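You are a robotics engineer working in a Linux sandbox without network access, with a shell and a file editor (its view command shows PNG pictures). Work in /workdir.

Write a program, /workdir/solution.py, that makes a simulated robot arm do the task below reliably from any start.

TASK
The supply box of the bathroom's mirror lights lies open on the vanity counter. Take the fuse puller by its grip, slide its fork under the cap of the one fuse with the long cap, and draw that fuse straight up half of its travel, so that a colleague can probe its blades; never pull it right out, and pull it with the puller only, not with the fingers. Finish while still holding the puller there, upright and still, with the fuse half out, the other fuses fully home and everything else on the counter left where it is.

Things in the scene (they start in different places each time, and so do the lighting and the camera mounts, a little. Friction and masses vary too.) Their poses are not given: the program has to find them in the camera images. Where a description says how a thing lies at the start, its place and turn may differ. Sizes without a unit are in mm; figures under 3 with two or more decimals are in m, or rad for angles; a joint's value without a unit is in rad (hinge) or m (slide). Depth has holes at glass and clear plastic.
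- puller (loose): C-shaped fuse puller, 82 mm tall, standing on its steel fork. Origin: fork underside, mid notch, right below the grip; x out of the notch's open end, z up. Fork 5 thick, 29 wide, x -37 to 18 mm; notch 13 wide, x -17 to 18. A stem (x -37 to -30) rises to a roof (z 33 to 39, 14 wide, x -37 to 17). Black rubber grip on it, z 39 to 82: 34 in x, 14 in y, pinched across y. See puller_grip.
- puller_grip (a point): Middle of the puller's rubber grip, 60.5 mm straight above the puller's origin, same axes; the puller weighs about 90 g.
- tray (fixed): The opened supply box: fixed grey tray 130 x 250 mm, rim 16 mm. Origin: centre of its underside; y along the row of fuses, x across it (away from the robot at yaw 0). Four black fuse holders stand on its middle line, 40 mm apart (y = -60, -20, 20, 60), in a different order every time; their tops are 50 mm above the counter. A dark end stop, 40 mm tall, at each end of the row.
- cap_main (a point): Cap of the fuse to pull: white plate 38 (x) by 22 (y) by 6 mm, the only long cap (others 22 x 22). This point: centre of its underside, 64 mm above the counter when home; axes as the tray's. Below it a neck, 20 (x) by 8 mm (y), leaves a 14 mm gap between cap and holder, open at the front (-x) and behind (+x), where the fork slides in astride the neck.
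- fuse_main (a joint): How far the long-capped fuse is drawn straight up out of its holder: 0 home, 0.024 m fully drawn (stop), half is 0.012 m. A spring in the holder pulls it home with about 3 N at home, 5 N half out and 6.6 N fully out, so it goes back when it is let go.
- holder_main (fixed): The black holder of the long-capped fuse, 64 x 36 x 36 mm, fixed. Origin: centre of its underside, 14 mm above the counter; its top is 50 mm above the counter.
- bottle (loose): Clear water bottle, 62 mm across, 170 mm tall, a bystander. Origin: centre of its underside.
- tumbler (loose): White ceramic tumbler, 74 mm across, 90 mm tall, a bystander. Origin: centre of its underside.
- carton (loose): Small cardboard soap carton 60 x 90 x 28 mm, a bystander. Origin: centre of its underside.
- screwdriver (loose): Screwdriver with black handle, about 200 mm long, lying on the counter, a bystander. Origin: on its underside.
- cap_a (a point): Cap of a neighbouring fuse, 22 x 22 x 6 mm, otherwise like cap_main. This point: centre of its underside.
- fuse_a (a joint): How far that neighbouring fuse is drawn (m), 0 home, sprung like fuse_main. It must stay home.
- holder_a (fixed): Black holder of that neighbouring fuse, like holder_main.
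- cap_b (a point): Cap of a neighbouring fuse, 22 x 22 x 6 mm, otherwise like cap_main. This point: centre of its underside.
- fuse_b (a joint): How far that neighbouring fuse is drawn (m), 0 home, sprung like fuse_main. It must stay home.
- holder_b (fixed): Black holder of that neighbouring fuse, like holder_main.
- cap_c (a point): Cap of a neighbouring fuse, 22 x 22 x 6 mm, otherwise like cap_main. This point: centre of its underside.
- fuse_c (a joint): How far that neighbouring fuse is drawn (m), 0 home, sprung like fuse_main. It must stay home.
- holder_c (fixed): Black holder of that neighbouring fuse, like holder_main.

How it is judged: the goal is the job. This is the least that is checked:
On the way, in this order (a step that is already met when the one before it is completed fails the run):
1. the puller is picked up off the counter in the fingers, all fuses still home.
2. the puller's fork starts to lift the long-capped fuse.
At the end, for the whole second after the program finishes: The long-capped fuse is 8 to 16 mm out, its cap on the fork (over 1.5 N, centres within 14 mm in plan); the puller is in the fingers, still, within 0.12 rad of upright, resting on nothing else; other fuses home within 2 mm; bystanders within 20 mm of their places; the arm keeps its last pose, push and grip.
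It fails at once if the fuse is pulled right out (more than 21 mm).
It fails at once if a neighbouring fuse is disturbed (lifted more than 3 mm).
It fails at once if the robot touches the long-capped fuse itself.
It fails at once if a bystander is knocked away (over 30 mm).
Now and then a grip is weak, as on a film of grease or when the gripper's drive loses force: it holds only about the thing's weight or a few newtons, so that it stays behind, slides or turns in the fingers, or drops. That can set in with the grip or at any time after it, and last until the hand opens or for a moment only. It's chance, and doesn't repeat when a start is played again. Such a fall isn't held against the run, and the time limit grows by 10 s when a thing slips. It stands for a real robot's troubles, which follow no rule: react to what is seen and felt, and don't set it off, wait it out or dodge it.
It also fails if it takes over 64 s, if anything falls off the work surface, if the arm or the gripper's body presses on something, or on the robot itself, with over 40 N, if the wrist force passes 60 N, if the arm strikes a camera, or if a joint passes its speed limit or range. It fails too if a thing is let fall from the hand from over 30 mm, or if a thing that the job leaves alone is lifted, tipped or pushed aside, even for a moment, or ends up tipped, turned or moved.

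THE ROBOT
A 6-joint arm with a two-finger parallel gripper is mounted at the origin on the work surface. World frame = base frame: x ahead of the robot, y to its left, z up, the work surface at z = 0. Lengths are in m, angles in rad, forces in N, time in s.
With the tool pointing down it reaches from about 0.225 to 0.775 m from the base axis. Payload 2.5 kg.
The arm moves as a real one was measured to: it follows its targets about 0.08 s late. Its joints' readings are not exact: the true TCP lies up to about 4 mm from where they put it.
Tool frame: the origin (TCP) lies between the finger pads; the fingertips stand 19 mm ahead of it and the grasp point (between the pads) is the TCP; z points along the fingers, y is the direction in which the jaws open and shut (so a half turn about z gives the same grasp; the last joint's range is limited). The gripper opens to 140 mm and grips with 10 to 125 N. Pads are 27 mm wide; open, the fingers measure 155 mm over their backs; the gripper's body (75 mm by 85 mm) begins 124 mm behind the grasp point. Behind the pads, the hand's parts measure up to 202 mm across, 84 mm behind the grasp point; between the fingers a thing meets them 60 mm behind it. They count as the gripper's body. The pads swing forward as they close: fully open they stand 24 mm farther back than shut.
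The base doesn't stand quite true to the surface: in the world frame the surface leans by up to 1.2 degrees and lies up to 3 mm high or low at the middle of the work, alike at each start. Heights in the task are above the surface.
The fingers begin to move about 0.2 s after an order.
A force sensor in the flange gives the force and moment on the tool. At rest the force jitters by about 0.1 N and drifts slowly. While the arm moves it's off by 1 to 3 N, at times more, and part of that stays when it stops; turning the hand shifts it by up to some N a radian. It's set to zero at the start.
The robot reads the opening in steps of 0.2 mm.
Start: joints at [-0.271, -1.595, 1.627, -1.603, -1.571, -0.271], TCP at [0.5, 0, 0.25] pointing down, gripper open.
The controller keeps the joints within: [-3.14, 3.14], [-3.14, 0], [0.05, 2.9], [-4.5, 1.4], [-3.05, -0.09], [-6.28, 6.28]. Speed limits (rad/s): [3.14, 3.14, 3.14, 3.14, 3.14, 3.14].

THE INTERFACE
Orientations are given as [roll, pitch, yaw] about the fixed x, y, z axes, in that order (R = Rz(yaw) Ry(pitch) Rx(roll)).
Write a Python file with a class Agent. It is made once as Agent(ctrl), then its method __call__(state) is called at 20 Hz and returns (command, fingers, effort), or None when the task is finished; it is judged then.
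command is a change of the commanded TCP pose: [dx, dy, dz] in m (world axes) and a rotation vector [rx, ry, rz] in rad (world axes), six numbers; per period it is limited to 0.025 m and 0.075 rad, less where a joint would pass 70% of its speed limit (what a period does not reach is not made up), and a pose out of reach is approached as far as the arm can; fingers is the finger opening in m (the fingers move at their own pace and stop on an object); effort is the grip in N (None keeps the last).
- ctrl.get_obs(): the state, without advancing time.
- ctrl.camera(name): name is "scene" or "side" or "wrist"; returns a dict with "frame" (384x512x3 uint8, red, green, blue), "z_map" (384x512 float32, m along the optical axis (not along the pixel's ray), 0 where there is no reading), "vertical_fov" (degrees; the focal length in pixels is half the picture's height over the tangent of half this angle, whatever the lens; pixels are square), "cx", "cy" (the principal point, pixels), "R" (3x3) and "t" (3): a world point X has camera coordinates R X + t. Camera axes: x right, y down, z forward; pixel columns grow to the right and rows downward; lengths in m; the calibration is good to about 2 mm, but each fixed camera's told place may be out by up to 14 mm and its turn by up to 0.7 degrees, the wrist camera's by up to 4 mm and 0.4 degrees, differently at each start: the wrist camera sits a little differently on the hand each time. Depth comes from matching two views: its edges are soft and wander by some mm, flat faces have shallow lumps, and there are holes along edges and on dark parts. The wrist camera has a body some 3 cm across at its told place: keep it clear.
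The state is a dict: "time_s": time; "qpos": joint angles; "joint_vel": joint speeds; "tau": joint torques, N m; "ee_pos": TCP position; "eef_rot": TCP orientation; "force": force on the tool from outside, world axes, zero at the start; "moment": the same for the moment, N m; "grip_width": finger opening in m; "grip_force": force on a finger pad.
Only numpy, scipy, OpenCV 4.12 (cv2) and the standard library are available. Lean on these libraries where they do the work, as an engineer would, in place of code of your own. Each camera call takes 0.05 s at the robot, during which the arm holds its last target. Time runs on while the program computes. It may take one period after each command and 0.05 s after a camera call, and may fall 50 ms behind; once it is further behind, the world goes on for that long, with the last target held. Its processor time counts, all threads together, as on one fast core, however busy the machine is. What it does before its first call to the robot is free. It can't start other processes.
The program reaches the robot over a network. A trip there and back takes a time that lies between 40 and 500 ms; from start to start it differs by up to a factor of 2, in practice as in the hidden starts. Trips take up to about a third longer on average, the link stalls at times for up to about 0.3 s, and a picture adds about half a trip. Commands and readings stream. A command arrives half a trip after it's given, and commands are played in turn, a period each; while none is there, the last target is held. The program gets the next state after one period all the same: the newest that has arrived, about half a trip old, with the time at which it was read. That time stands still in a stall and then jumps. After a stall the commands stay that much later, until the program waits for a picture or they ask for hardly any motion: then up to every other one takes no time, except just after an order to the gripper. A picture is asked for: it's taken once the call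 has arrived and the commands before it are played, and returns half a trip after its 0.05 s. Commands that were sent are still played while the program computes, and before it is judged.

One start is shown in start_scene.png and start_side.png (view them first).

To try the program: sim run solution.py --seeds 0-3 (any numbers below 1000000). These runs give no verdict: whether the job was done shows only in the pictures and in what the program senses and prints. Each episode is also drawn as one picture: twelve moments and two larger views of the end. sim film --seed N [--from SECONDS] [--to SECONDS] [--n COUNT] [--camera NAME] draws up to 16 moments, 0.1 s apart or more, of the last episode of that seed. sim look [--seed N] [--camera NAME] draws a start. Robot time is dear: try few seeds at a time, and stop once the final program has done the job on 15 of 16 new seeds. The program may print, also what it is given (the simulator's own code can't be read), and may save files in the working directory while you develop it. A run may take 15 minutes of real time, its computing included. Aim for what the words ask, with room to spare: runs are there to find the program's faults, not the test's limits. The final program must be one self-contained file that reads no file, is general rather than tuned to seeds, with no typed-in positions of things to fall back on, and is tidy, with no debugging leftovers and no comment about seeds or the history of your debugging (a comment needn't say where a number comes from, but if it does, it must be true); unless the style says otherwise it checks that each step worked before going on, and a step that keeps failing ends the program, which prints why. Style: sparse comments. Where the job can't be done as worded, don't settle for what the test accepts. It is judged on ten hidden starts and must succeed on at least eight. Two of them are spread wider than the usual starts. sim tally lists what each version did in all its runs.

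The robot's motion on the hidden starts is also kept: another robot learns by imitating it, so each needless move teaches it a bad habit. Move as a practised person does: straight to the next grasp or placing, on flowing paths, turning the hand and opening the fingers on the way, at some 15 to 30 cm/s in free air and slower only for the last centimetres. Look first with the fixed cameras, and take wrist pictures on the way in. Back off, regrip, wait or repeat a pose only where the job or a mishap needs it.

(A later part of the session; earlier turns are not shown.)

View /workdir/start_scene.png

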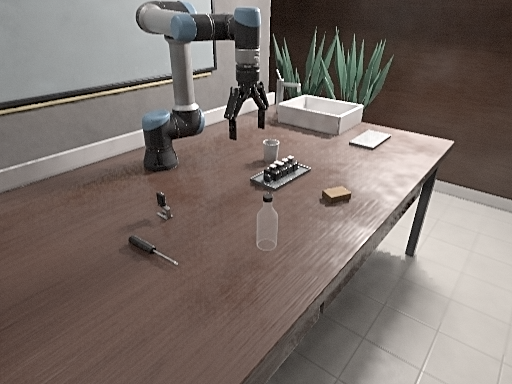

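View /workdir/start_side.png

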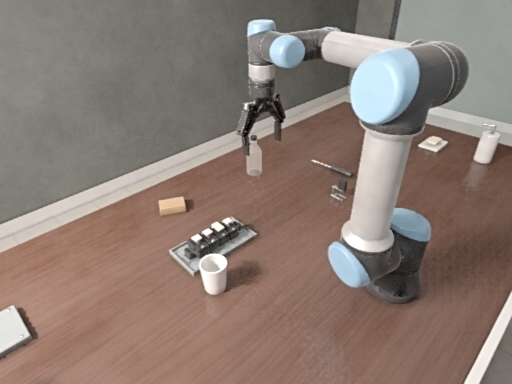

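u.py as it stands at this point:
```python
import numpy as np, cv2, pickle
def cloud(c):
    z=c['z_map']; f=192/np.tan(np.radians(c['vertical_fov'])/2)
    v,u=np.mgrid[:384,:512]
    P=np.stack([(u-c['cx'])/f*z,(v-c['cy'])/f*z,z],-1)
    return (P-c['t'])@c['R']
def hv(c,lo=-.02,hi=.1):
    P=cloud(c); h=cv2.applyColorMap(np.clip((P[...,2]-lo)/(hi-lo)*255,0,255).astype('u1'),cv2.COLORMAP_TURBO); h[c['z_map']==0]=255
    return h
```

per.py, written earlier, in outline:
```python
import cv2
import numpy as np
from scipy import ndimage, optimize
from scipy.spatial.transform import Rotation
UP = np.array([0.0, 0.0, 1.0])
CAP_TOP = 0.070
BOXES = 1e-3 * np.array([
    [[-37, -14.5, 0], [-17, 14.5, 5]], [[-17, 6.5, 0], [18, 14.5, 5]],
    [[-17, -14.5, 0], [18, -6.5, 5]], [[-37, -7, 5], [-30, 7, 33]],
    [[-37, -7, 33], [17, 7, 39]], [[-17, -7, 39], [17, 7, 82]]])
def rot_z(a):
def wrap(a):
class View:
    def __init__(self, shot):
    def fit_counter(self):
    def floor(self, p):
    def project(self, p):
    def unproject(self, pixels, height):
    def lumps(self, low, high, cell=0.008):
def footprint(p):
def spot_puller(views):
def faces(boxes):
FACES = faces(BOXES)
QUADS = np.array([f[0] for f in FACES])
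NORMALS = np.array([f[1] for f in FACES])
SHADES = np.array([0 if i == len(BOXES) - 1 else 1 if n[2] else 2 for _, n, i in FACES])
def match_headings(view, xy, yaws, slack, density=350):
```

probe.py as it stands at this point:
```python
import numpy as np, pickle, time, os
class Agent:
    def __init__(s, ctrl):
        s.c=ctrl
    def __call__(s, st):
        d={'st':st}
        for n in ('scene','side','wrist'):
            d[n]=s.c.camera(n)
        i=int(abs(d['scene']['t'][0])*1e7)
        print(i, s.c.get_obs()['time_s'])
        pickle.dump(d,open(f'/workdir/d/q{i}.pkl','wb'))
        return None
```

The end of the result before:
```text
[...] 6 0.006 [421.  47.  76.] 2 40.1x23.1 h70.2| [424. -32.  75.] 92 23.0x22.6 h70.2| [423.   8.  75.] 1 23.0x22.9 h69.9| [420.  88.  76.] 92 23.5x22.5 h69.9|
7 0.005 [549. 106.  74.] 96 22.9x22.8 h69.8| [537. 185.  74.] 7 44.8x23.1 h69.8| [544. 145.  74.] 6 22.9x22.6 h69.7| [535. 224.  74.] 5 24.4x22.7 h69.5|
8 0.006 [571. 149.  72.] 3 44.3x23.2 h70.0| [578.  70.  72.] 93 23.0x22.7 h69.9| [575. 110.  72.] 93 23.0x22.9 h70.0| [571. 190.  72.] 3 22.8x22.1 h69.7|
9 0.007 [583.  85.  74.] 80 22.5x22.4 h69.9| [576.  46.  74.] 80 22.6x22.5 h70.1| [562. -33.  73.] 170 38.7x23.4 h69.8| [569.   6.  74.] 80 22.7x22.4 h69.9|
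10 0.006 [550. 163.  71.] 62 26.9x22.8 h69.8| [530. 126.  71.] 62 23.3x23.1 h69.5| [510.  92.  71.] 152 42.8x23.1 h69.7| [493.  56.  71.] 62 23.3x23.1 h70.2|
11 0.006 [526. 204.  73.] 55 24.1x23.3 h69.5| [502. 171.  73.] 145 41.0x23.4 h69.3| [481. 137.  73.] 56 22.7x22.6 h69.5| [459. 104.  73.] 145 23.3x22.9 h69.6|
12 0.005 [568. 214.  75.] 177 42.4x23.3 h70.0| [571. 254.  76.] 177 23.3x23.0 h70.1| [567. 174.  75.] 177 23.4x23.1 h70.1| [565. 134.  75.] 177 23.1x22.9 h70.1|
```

```bash
cd /workdir; cat > ag0.py <<'E'

DT=.05
DOWN=np.diag([1.,-1,-1])
class Agent:
    def __init__(self, ctrl):
        self.ctrl=ctrl; s=self.state=ctrl.get_obs()
        self.pos=np.array(s['ee_pos']); self.yaw=0.; self.fingers=.14; self.effort=40; self.steps=self.run(); self.log=[]; self.shots=[]
    def __call__(self,s):
        self.state=s; self.log.append((s,self.pos.copy(),self.yaw))
        r=next(self.steps,None)
        if r is None:
            import pickle; i=int(abs(self.shots[0][1]['t'][0])*1e7); print('ID',i)
            pickle.dump((self.shots,self.log),open(f'/workdir/d/q{i}.pkl','wb'))
        return r
    def look(self,n='wrist'):
        c=self.ctrl.camera(n); self.shots.append((n,c,self.pos.copy(),self.yaw,self.ctrl.get_obs())); return View(c)
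    def go(self,p,yaw):
        c=np.r_[p-self.pos,0,0,yaw-self.yaw]; self.pos=np.array(p); self.yaw=yaw
        return c,self.fingers,self.effort
    def move(self,pts,yaw,T):
        from scipy.interpolate import BPoly
        b=BPoly(np.array([self.pos,*pts])[:,None],[0,1]); y0=self.yaw; T=max(T,abs(yaw-y0)*1.5/1.4); n=int(T/DT)+1
        for i in range(1,n+1):
            u=i/n; u=u*u*(3-2*u); yield self.go(b(u),y0+(yaw-y0)*u)
    def wait(self,n):
        for i in range(n): yield self.go(self.pos,self.yaw)
    def run(self):
        V=[self.look(n) for n in('scene','side','wrist')]
        sp=spot_puller(V); m=np.mean(list(sp.values()),0); yaws=np.radians(np.arange(0,360,15))
        R=[match_headings(v,sp.get(v,m),yaws,.02) for v in V]; i=sum(r[0] for r in R).argmax()
        p=max(R,key=lambda r:r[0][i])[1][i]; yaw=wrap(yaws[i])
        C=find_caps(V[2]); cap=max(C,key=lambda c:c[2]); ax=footprint(np.array([c[0] for c in C]))[1]; ty=np.arctan(-ax[0]/ax[1])
        self.fingers=.05
        yield from self.move([p+.135*UP],yaw,2)
        v=self.look(); ys=yaw+np.radians(np.arange(-30,31,2)); sc,pl=match_headings(v,p[:2],ys,.012,700); i=sc.argmax(); p=pl[i]; yaw=ys[i]; print(p,yaw,sc[i])
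        yield from self.move([p+.135*UP,p+.064*UP],yaw,1)
        self.fingers=0
        yield from self.wait(25)
        self.look()
        q=cap[0]+rot_z(ty)@[-.06,0,-.0155+.064]
        yield from self.move([self.pos+.08*UP,q+.06*UP,q],ty,2.5)
        self.look(); yield from self.wait(10); self.look()
E
cat > run.sh <<'E'
#!/bin/bash
# usage: run.sh prog seeds prefix
sim run $1 --seeds $2 > last.log; grep -v '^ *ID\|printed:' last.log
python3 - $3 <<'P'
import re,os,sys
for b in re.split(r'(?m)^(?=seed \d+:)',open('last.log').read()):
    s=re.match(r'seed (\d+)',b); i=re.search(r'ID (\d+)',b)
    if s and i: os.rename(f'd/q{i[1]}.pkl',f'd/{sys.argv[1]}{s[1]}.pkl')
P
E
chmod +x run.sh; cat per.py ag0.py > dev.py; ./run.sh dev.py 1-3 a
python3 - <<'E'
from u import *
rows=[]
for s in (1,2,3):
  S,L=pickle.load(open(f'd/a{s}.pkl','rb'))
  rows.append(np.hstack([S[i][1]['frame'][...,::-1] for i in (3,4,5)]+[hv(S[5][1],.03,.11)]))
cv2.imwrite('v.png',np.vstack(rows))
E
```

View /workdir/v.png

```text
seed 1: ran (11.45 s, 0.24 s of it while the program computed)
  peaks (forces smoothed over 0.04 s; joint_speed as a share of its limit): {'wrist_N': 1.53, 'joint_speed': 0.54}
    [ 4.75085476e-01 -2.92726528e-01  3.73360586e-04] 1.8325957145940457 0.60423255
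seed 2: ran (11.54 s, 0.14 s of it while the program computed)
  peaks (forces smoothed over 0.04 s; joint_speed as a share of its limit): {'wrist_N': 3.9, 'joint_speed': 0.19}
    [ 0.52753755 -0.2914945  -0.00160097] 0.13962634015954636 0.7038687
seed 3: ran (11.69 s, 0.21 s of it while the program computed)
  peaks (forces smoothed over 0.04 s; joint_speed as a share of its limit): {'wrist_N': 3.25, 'joint_speed': 0.51}
    [ 5.80140919e-01 -2.58261332e-01 -5.04391986e-04] 2.251474735072685 0.6764209
seed 1 drawn, picture: /workdir/pics/film_16_1.png
seed 2 drawn, picture: /workdir/pics/film_16_2.png
seed 3 drawn, picture: /workdir/pics/film_16_3.png
3 run
```

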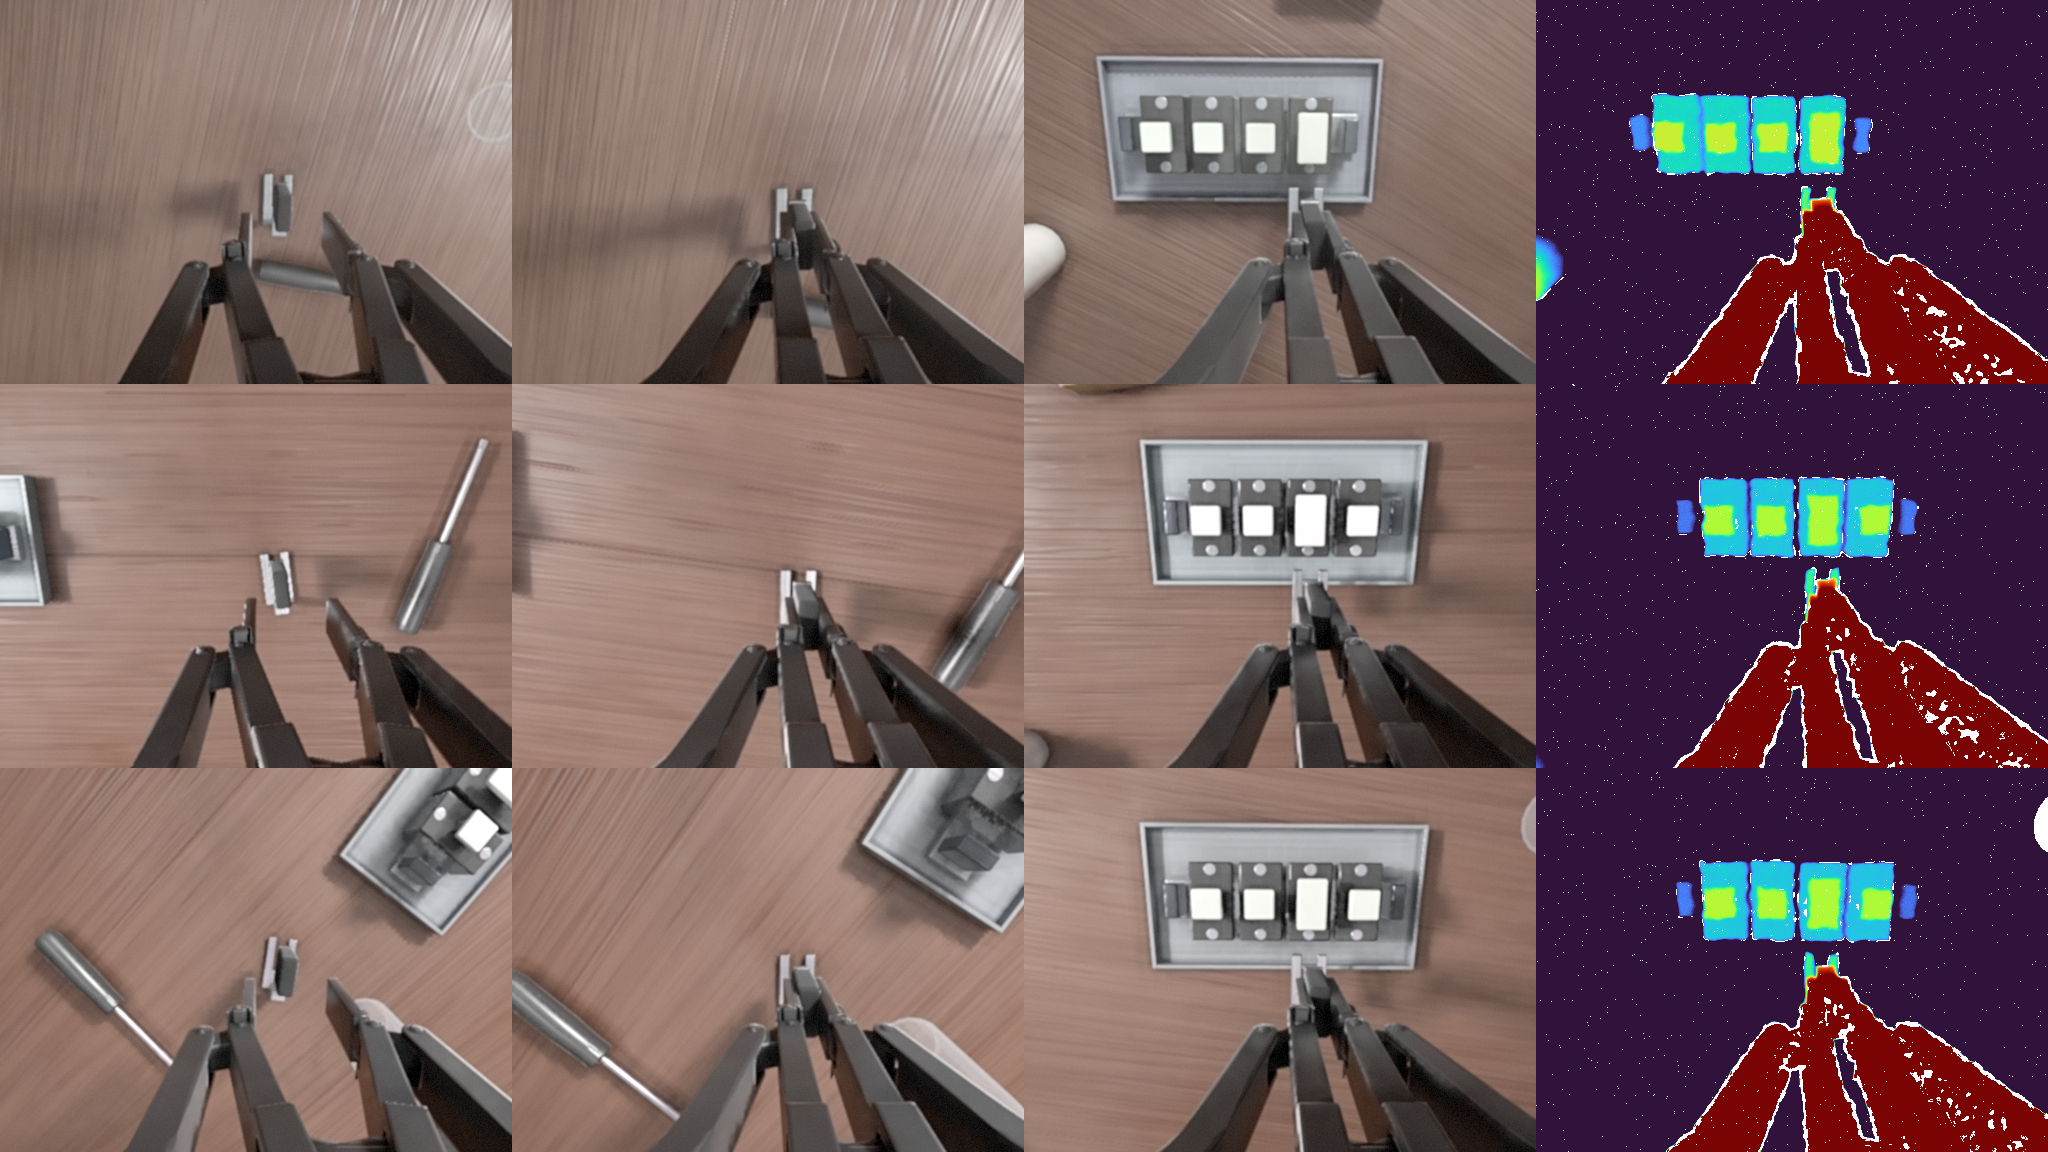

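```bash
cd /workdir; python3 - <<'E'
from u import *
np.set_printoptions(precision=1,suppress=True,linewidth=200)
rows=[]
for s in (1,2,3):
  S,L=pickle.load(open(f'd/a{s}.pkl','rb'))
  z=lambda a:cv2.resize(a[170:260,250:330],None,fx=5,fy=5,interpolation=cv2.INTER_CUBIC)
  rows.append(np.hstack([z(S[i][1]['frame'][...,::-1]) for i in (3,4,5)]+[z(hv(S[5][1],.04,.15)),z(hv(S[6][1],.04,.15))]))
  for n,c,p,y,st in S[2:]:
    Rt=cv2.Rodrigues(np.array([0,0,y]))[0]; print(s,Rt.T@(-c['R'].T@c['t']-p)*1000,(st['ee_pos']-p)*1000,st['force'],st['grip_width'],round(st['grip_force'],1),st['time_s'])
  if s==2:
    for st,p,y in L[40::3]: print(round(st['time_s'],2),p*1000,(st['ee_pos']-p)*1000,st['force'],st['moment']*100,round(st['grip_width']*1000,1),round(st['grip_force'],1))
cv2.imwrite('v.png',np.vstack(rows))
E
```

View /workdir/v.png

```text
1 [ 82.   23.7 205.4] [0. 0. 0.] [ 0.  -0.2  0.1] 0.14007 0.0 0.9167
1 [ 83.5  22.6 205.8] [-0.  -0.  -0.1] [-0.3  9.6  0.3] 0.04991 0.0 3.4417
1 [ 82.   23.7 205.5] [ 0.  -0.1  0.1] [0.4 8.9 1.7] 0.01265 39.0 6.1917
1 [ 81.9  24.1 205.8] [-0.1  0.  -0.1] [ 2.   2.5 -1. ] 0.01265 38.8 9.1333
1 [ 82.   23.8 205.3] [-0.1  0.  -0.1] [ 1.9  2.7 -0.6] 0.01265 38.8 10.05
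2 [ 82.   23.7 205.4] [0. 0. 0.] [-0.1 -0.  -0. ] 0.14007 0.0 1.0083
2 [ 81.9  25.  205.8] [-0.1 -0.  -0.1] [ 0.5 -0.4 -0.1] 0.04991 0.0 3.525
2 [ 82.1  23.7 205.6] [ 0.1 -0.1  0.2] [ 0.1 -0.1  1.9] 0.01265 39.5 6.2917
2 [ 82.   23.8 205.7] [-0.1  0.  -0.1] [ 0.3 -0.5 -1.4] 0.01265 39.3 9.225
2 [ 82.   23.7 205.3] [-0.1  0.  -0.1] [-0.1 -0.6 -0.7] 0.01265 39.3 10.125
3.11 [ 526.  -295.3  135.5] [-2.1 23.   8.9] [ 0.4 -0.1  0.1] [-3.5  0.8  0.7] 49.9 0.0
3.7 [ 526.1 -295.6  135.2] [-0.1 -0.2  0.1] [ 0.3 -0.4  0.4] [0.7 1.4 0.9] 49.9 0.0
3.84 [ 526.5 -294.6  133.4] [-0.4 -1.1  2. ] [ 0.4 -0.2  0.4] [-0.2  1.4  1.5] 49.9 0.0
4.0 [ 526.9 -293.5  126.8] [-0.7 -2.1  8.3] [ 0.6 -0.1  0.5] [-0.1  1.7  0.8] 49.9 0.0
4.14 [ 527.2 -292.4  113.4] [-0.7 -2.3 19.9] [-0.2 -0.6  0.9] [ 0.2 -0.1 -0.4] 49.9 0.0
4.28 [ 527.4 -291.8   94.6] [-0.5 -1.8 32.8] [1.1 0.3 1. ] [-0.4  1.1  1.2] 49.9 0.0
4.45 [ 527.5 -291.5   75.3] [-0.2 -1.  37.5] [0.3 1.  0.6] [ 1.4 -0.  -0.6] 49.9 0.0
4.6 [ 527.5 -291.5   63.3] [-0.  -0.3 30.5] [ 0.6 -0.3  0.5] [1.1 0.1 0.2] 49.9 0.0
4.75 [ 527.5 -291.5   62.4] [-0.1 -0.  12.5] [ 0.5  0.2 -0.3] [-0.1 -0.4  1.2] 49.9 0.0
4.9 [ 527.5 -291.5   62.4] [-0.1  0.1  1.2] [ 0.3 -0.3 -0.6] [-0.2 -0.4  0.2] 49.9 0.0
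5.03 [ 527.5 -291.5   62.4] [-0.1  0.  -0.1] [-0.2  0.1 -0.2] [ 0.1  0.3 -0.1] 49.9 0.0
5.2 [ 527.5 -291.5   62.4] [-0. -0. -0.] [ 0.3  0.3 -0.1] [0.7 0.5 0.6] 21.4 0.0
5.32 [ 527.5 -291.5   62.4] [ 0.1 -0.1  0.2] [ 0.6 -0.1  1.4] [-7.6 -7.5  0.8] 12.7 39.5
5.48 [ 527.5 -291.5   62.4] [ 0.1 -0.1  0.2] [0.4 0.2 1.6] [-7.1 -9.  -0.5] 12.7 39.5
5.65 [ 527.5 -291.5   62.4] [ 0.1 -0.1  0.2] [ 0.4 -0.1  1.4] [-7.2 -9.1  0. ] 12.7 39.5
5.8 [ 527.5 -291.5   62.4] [ 0.1 -0.1  0.2] [ 0.5 -0.4  1.8] [-8.2 -8.5 -0.8] 12.7 39.5
6.33 [ 527.5 -291.5   62.7] [ 0.1 -0.1 -0.1] [ 0.5 -0.3  1.6] [-7.5 -8.3  0.6] 12.7 39.5
6.49 [ 527.5 -291.2   66.6] [ 0.1 -0.4 -4. ] [ 0.3 -0.3  2. ] [-7.4 -7.4 -0.1] 12.7 39.5
6.63 [ 527.3 -288.9   74.4] [  0.2  -2.6 -11.6] [-0.3  0.1 -1.4] [1.  2.2 0.5] 12.7 39.3
6.79 [ 526.7 -281.8   85.1] [  0.7  -9.2 -18.4] [ 1.   0.2 -1.9] [0.4 0.4 0.2] 12.7 39.3
6.95 [ 525.5 -267.3   97.6] [  1.7 -21.1 -22.8] [ 0.3 -0.2 -1.5] [-4.8 -0.8 -0.5] 12.7 39.3
7.08 [ 523.4 -243.9  110.7] [  3.2 -38.4 -26.6] [-0.2 -0.5 -1.4] [-5.5  0.1 -0.4] 12.7 39.3
7.25 [ 520.6 -211.3  123.2] [  4.7 -55.1 -25.3] [-0.5 -1.1 -0.8] [-6.8 -1.  -1. ] 12.7 39.3
7.39 [ 517.2 -171.2  134. ] [  6.2 -72.9 -23.8] [-0.3 -0.6 -1.7] [-6.8  0.1  0.6] 12.7 39.3
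7.54 [ 513.4 -126.6  142.3] [  7.3 -85.2 -19.5] [-0.1 -0.6 -1.2] [-5.3 -0.3 -1.7] 12.7 39.3
7.69 [509.5 -81.4 147.4] [  7.9 -90.6 -13.7] [-0.1 -0.9 -1.8] [-1.5 -1.3  0.3] 12.7 39.3
7.84 [505.9 -39.4 149. ] [  7.9 -90.3  -7.4] [-1.3 -2.9 -2.3] [-6.3 -0.3  0.2] 12.7 39.3
7.99 [502.8  -4.1 147.4] [  7.1 -80.8  -0.4] [-1.   0.8 -0.4] [2.6 0.5 0.5] 12.7 39.3
8.15 [500.6  22.5 143. ] [  5.6 -62.9   5.9] [ 0.5 -1.3 -0.4] [ 6.4 -0.2 -0.1] 12.7 39.3
8.29 [499.1  39.8 136.8] [  4.1 -46.6  10.7] [-0.6  0.8 -1.3] [9.  1.1 0.3] 12.7 39.3
8.43 [498.3  49.1 130. ] [  2.6 -29.9  13.6] [ 0.8 -0.5 -1.5] [11.9  1.8  1.2] 12.7 39.3
8.6 [498.   52.7 124. ] [  1.1 -13.4  12.9] [ 0.7 -0.2 -1.8] [8.2 0.7 0.8] 12.7 39.3
8.71 [497.9  53.4 120.1] [ 0.5 -6.5 11.8] [ 0.2 -0.2 -2.1] [ 7.1 -0.5  0.5] 12.7 39.3
9.28 [497.9  53.4 119.3] [-0.1  0.  -0.1] [ 0.1 -0.6 -1.1] [-0.2 -0.5  1.2] 12.7 39.3
9.43 [497.9  53.4 119.3] [-0.1  0.  -0.1] [-0.  0. -1.] [ 0.1 -0.3 -0.4] 12.7 39.3
9.58 [497.9  53.4 119.3] [-0.1  0.  -0.1] [ 0.2 -0.4 -1. ] [-0.4 -0.5  0.2] 12.7 39.3
9.72 [497.9  53.4 119.3] [-0.1  0.  -0.1] [ 0.2 -0.4 -0.7] [ 0.4 -0.  -0.1] 12.7 39.3
3 [ 82.   23.7 205.4] [-0. -0. -0.] [-0.  -0.2  0.2] 0.14007 0.0 0.8417
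3 [ 82.9  22.8 205.7] [-0.  -0.  -0.1] [-3.2 -1.1 -0.7] 0.04991 0.0 3.8333
3 [ 82.   23.7 205.5] [ 0.1 -0.1  0.1] [-2.8 -0.7  0.9] 0.01265 39.1 6.5333
3 [ 81.8  24.3 205.7] [-0.1  0.  -0.1] [-0.7 -0.4 -1.5] 0.01265 38.8 9.45
3 [ 82.   23.7 205.3] [-0.1  0.  -0.1] [-0.9 -0.  -1.9] 0.01265 38.8 10.25
```

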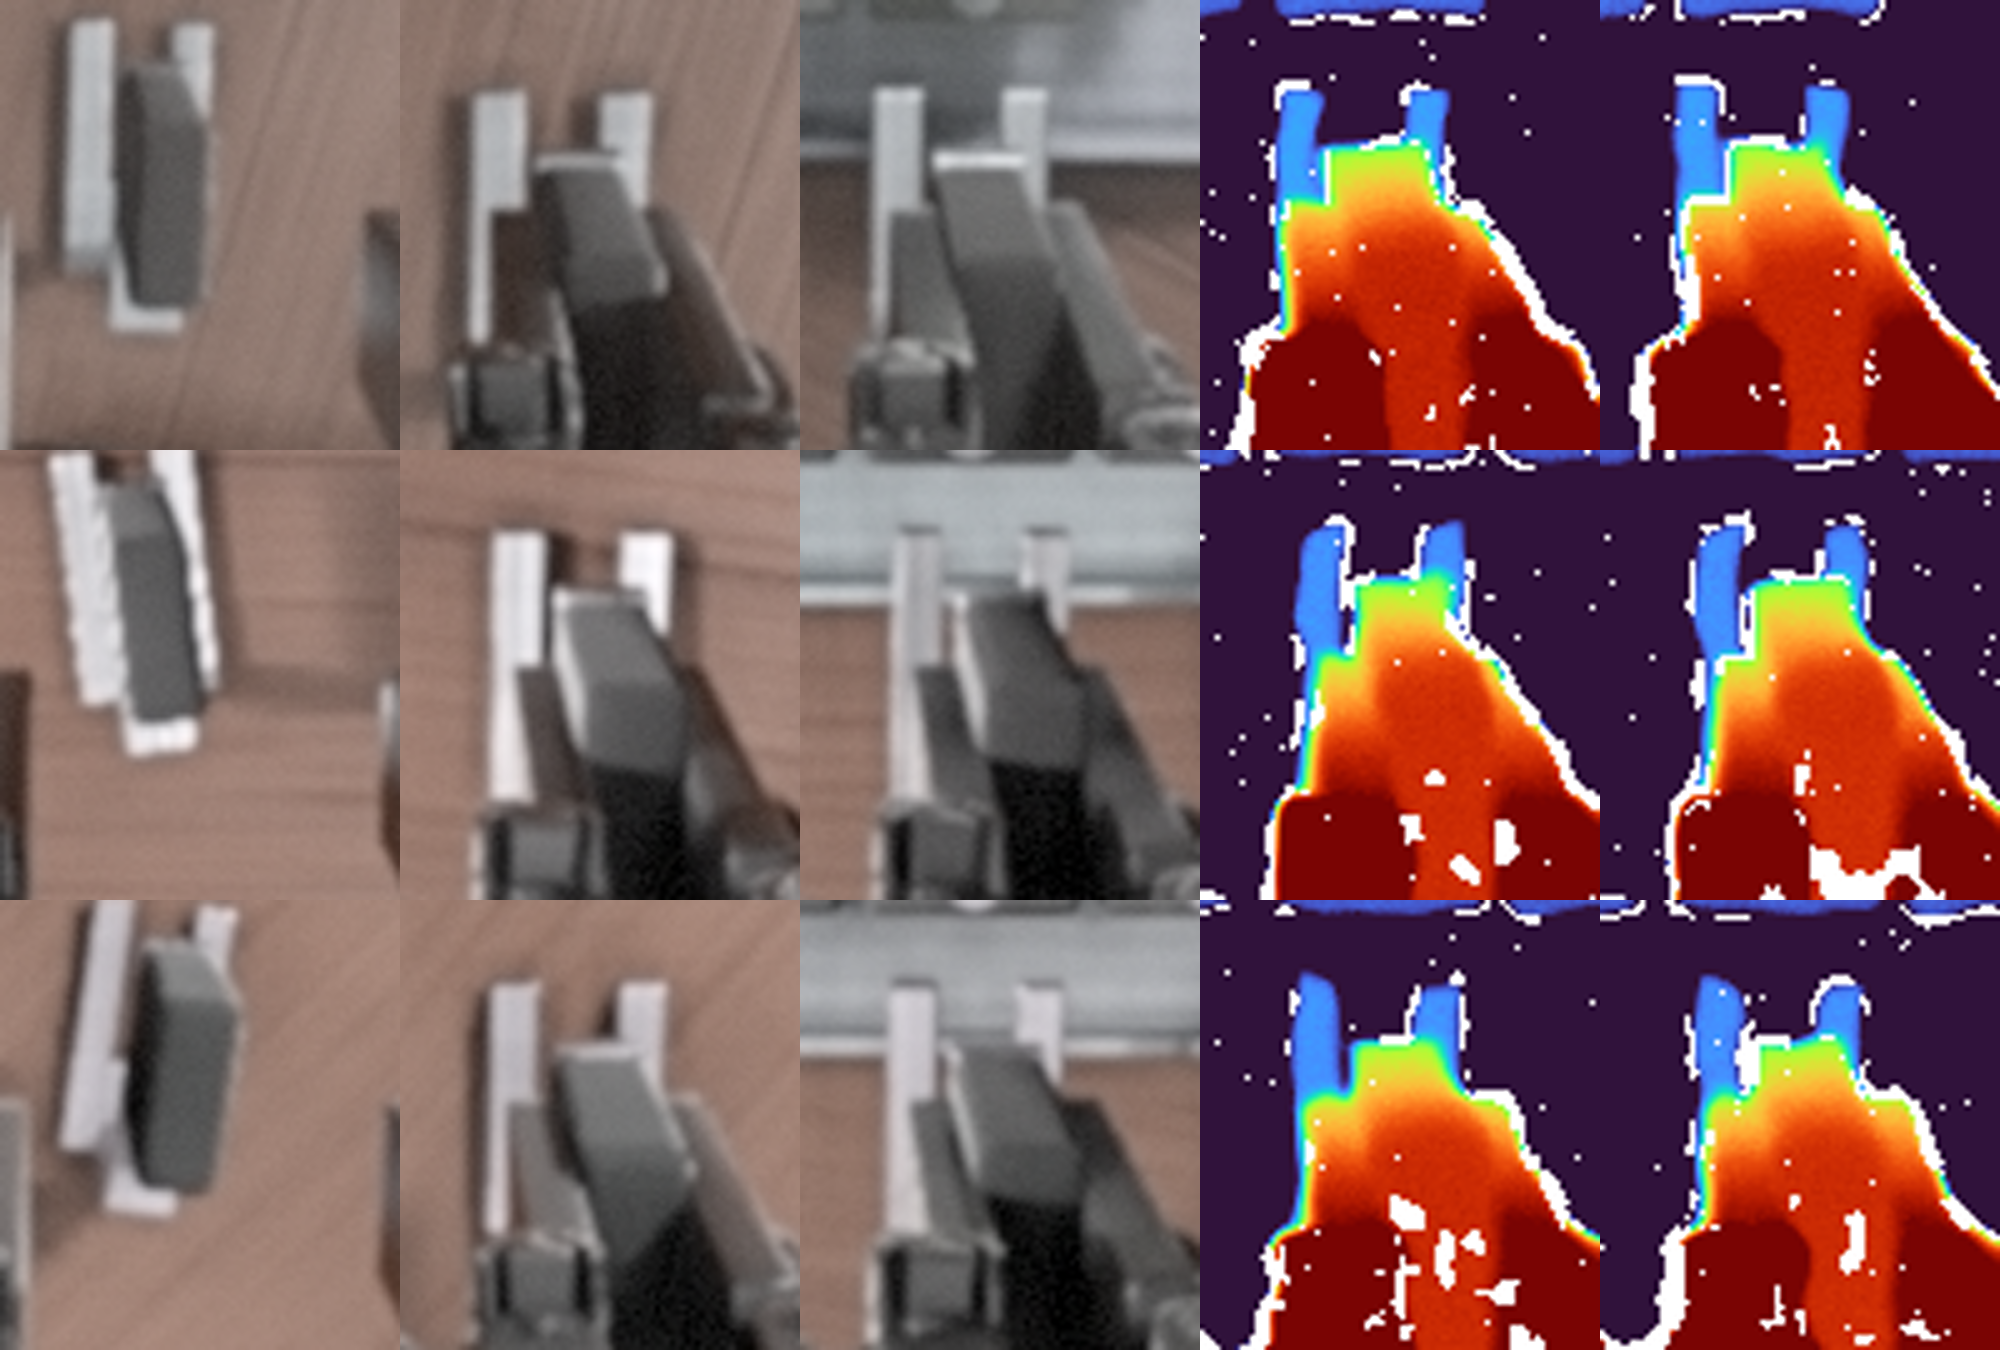

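```bash
cd /workdir; python3 - <<'E'
from per import *; import pickle
np.set_printoptions(precision=0,suppress=True,linewidth=200)
S,L=pickle.load(open('d/a2.pkl','rb'))
for k in (2,3,4):
  n,c,p,y,st=S[k]; v=View(c); box=np.ones((5,5),'u1')
  ok=v.valid&(cv2.dilate(v.z,box)-cv2.erode(v.z,box)<.012)
  q=((v.xyz[ok]-p)@rot_z(y))*1000
  print(st['grip_width'],[(z,int(abs(q[(q[:,2]>z)&(q[:,2]<z+10),1]).max(initial=0))) for z in range(-10,130,10)])
for s in range(13):
  d=pickle.load(open(f'd/p{s}.pkl','rb')); o=[]
  for n in('scene','side','wrist'):
    v=View(d[n])
    for p,h,g in v.lumps(.13,.185): o.append(f'{n} {len(p)} {np.median(p[:,:2],0)*1000} {h.max()*1000:.0f}')
  print(s,*o,sep=' | ')
d=pickle.load(open('d/p5.pkl','rb'))
cv2.imwrite('v.png',cv2.resize(d['scene']['frame'][195:275,200:290,::-1],None,fx=7,fy=7))
E
```

View /workdir/v.png

View /workdir/pics/film_16_3.png

```text
0.14007 [(-10, 0), (0, 0), (10, 72), (20, 74), (30, 74), (40, 72), (50, 74), (60, 76), (70, 87), (80, 97), (90, 95), (100, 90), (110, 86), (120, 81)]
0.04991 [(-10, 29), (0, 29), (10, 29), (20, 29), (30, 29), (40, 30), (50, 45), (60, 54), (70, 54), (80, 56), (90, 56), (100, 57), (110, 57), (120, 58)]
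0.01265 [(-10, 9), (0, 11), (10, 12), (20, 12), (30, 12), (40, 16), (50, 32), (60, 38), (70, 39), (80, 42), (90, 45), (100, 48), (110, 51), (120, 53)]
0 | scene 43 [ 700. -215.] 168 | side 9 [ 700. -211.] 154
1 | scene 38 [ 684. -167.] 170 | wrist 394 [ 660. -151.] 171
2 | scene 52 [ 749. -168.] 168
3 | scene 60 [ 702. -250.] 171
4 | scene 49 [ 697. -246.] 167
5 | scene 48 [ 687. -249.] 169 | side 10 [ 679. -229.] 176
6 | scene 35 [ 689. -202.] 168 | side 10 [ 702. -195.] 162
7 | scene 64 [ 698. -289.] 172
8 | scene 60 [ 715. -227.] 166 | side 7 [ 695. -241.] 162
9 | scene 36 [ 703. -113.] 171
10 | scene 39 [725. -94.] 169
11 | scene 59 [ 671. -257.] 169
12 | scene 36 [ 764. -149.] 165
```

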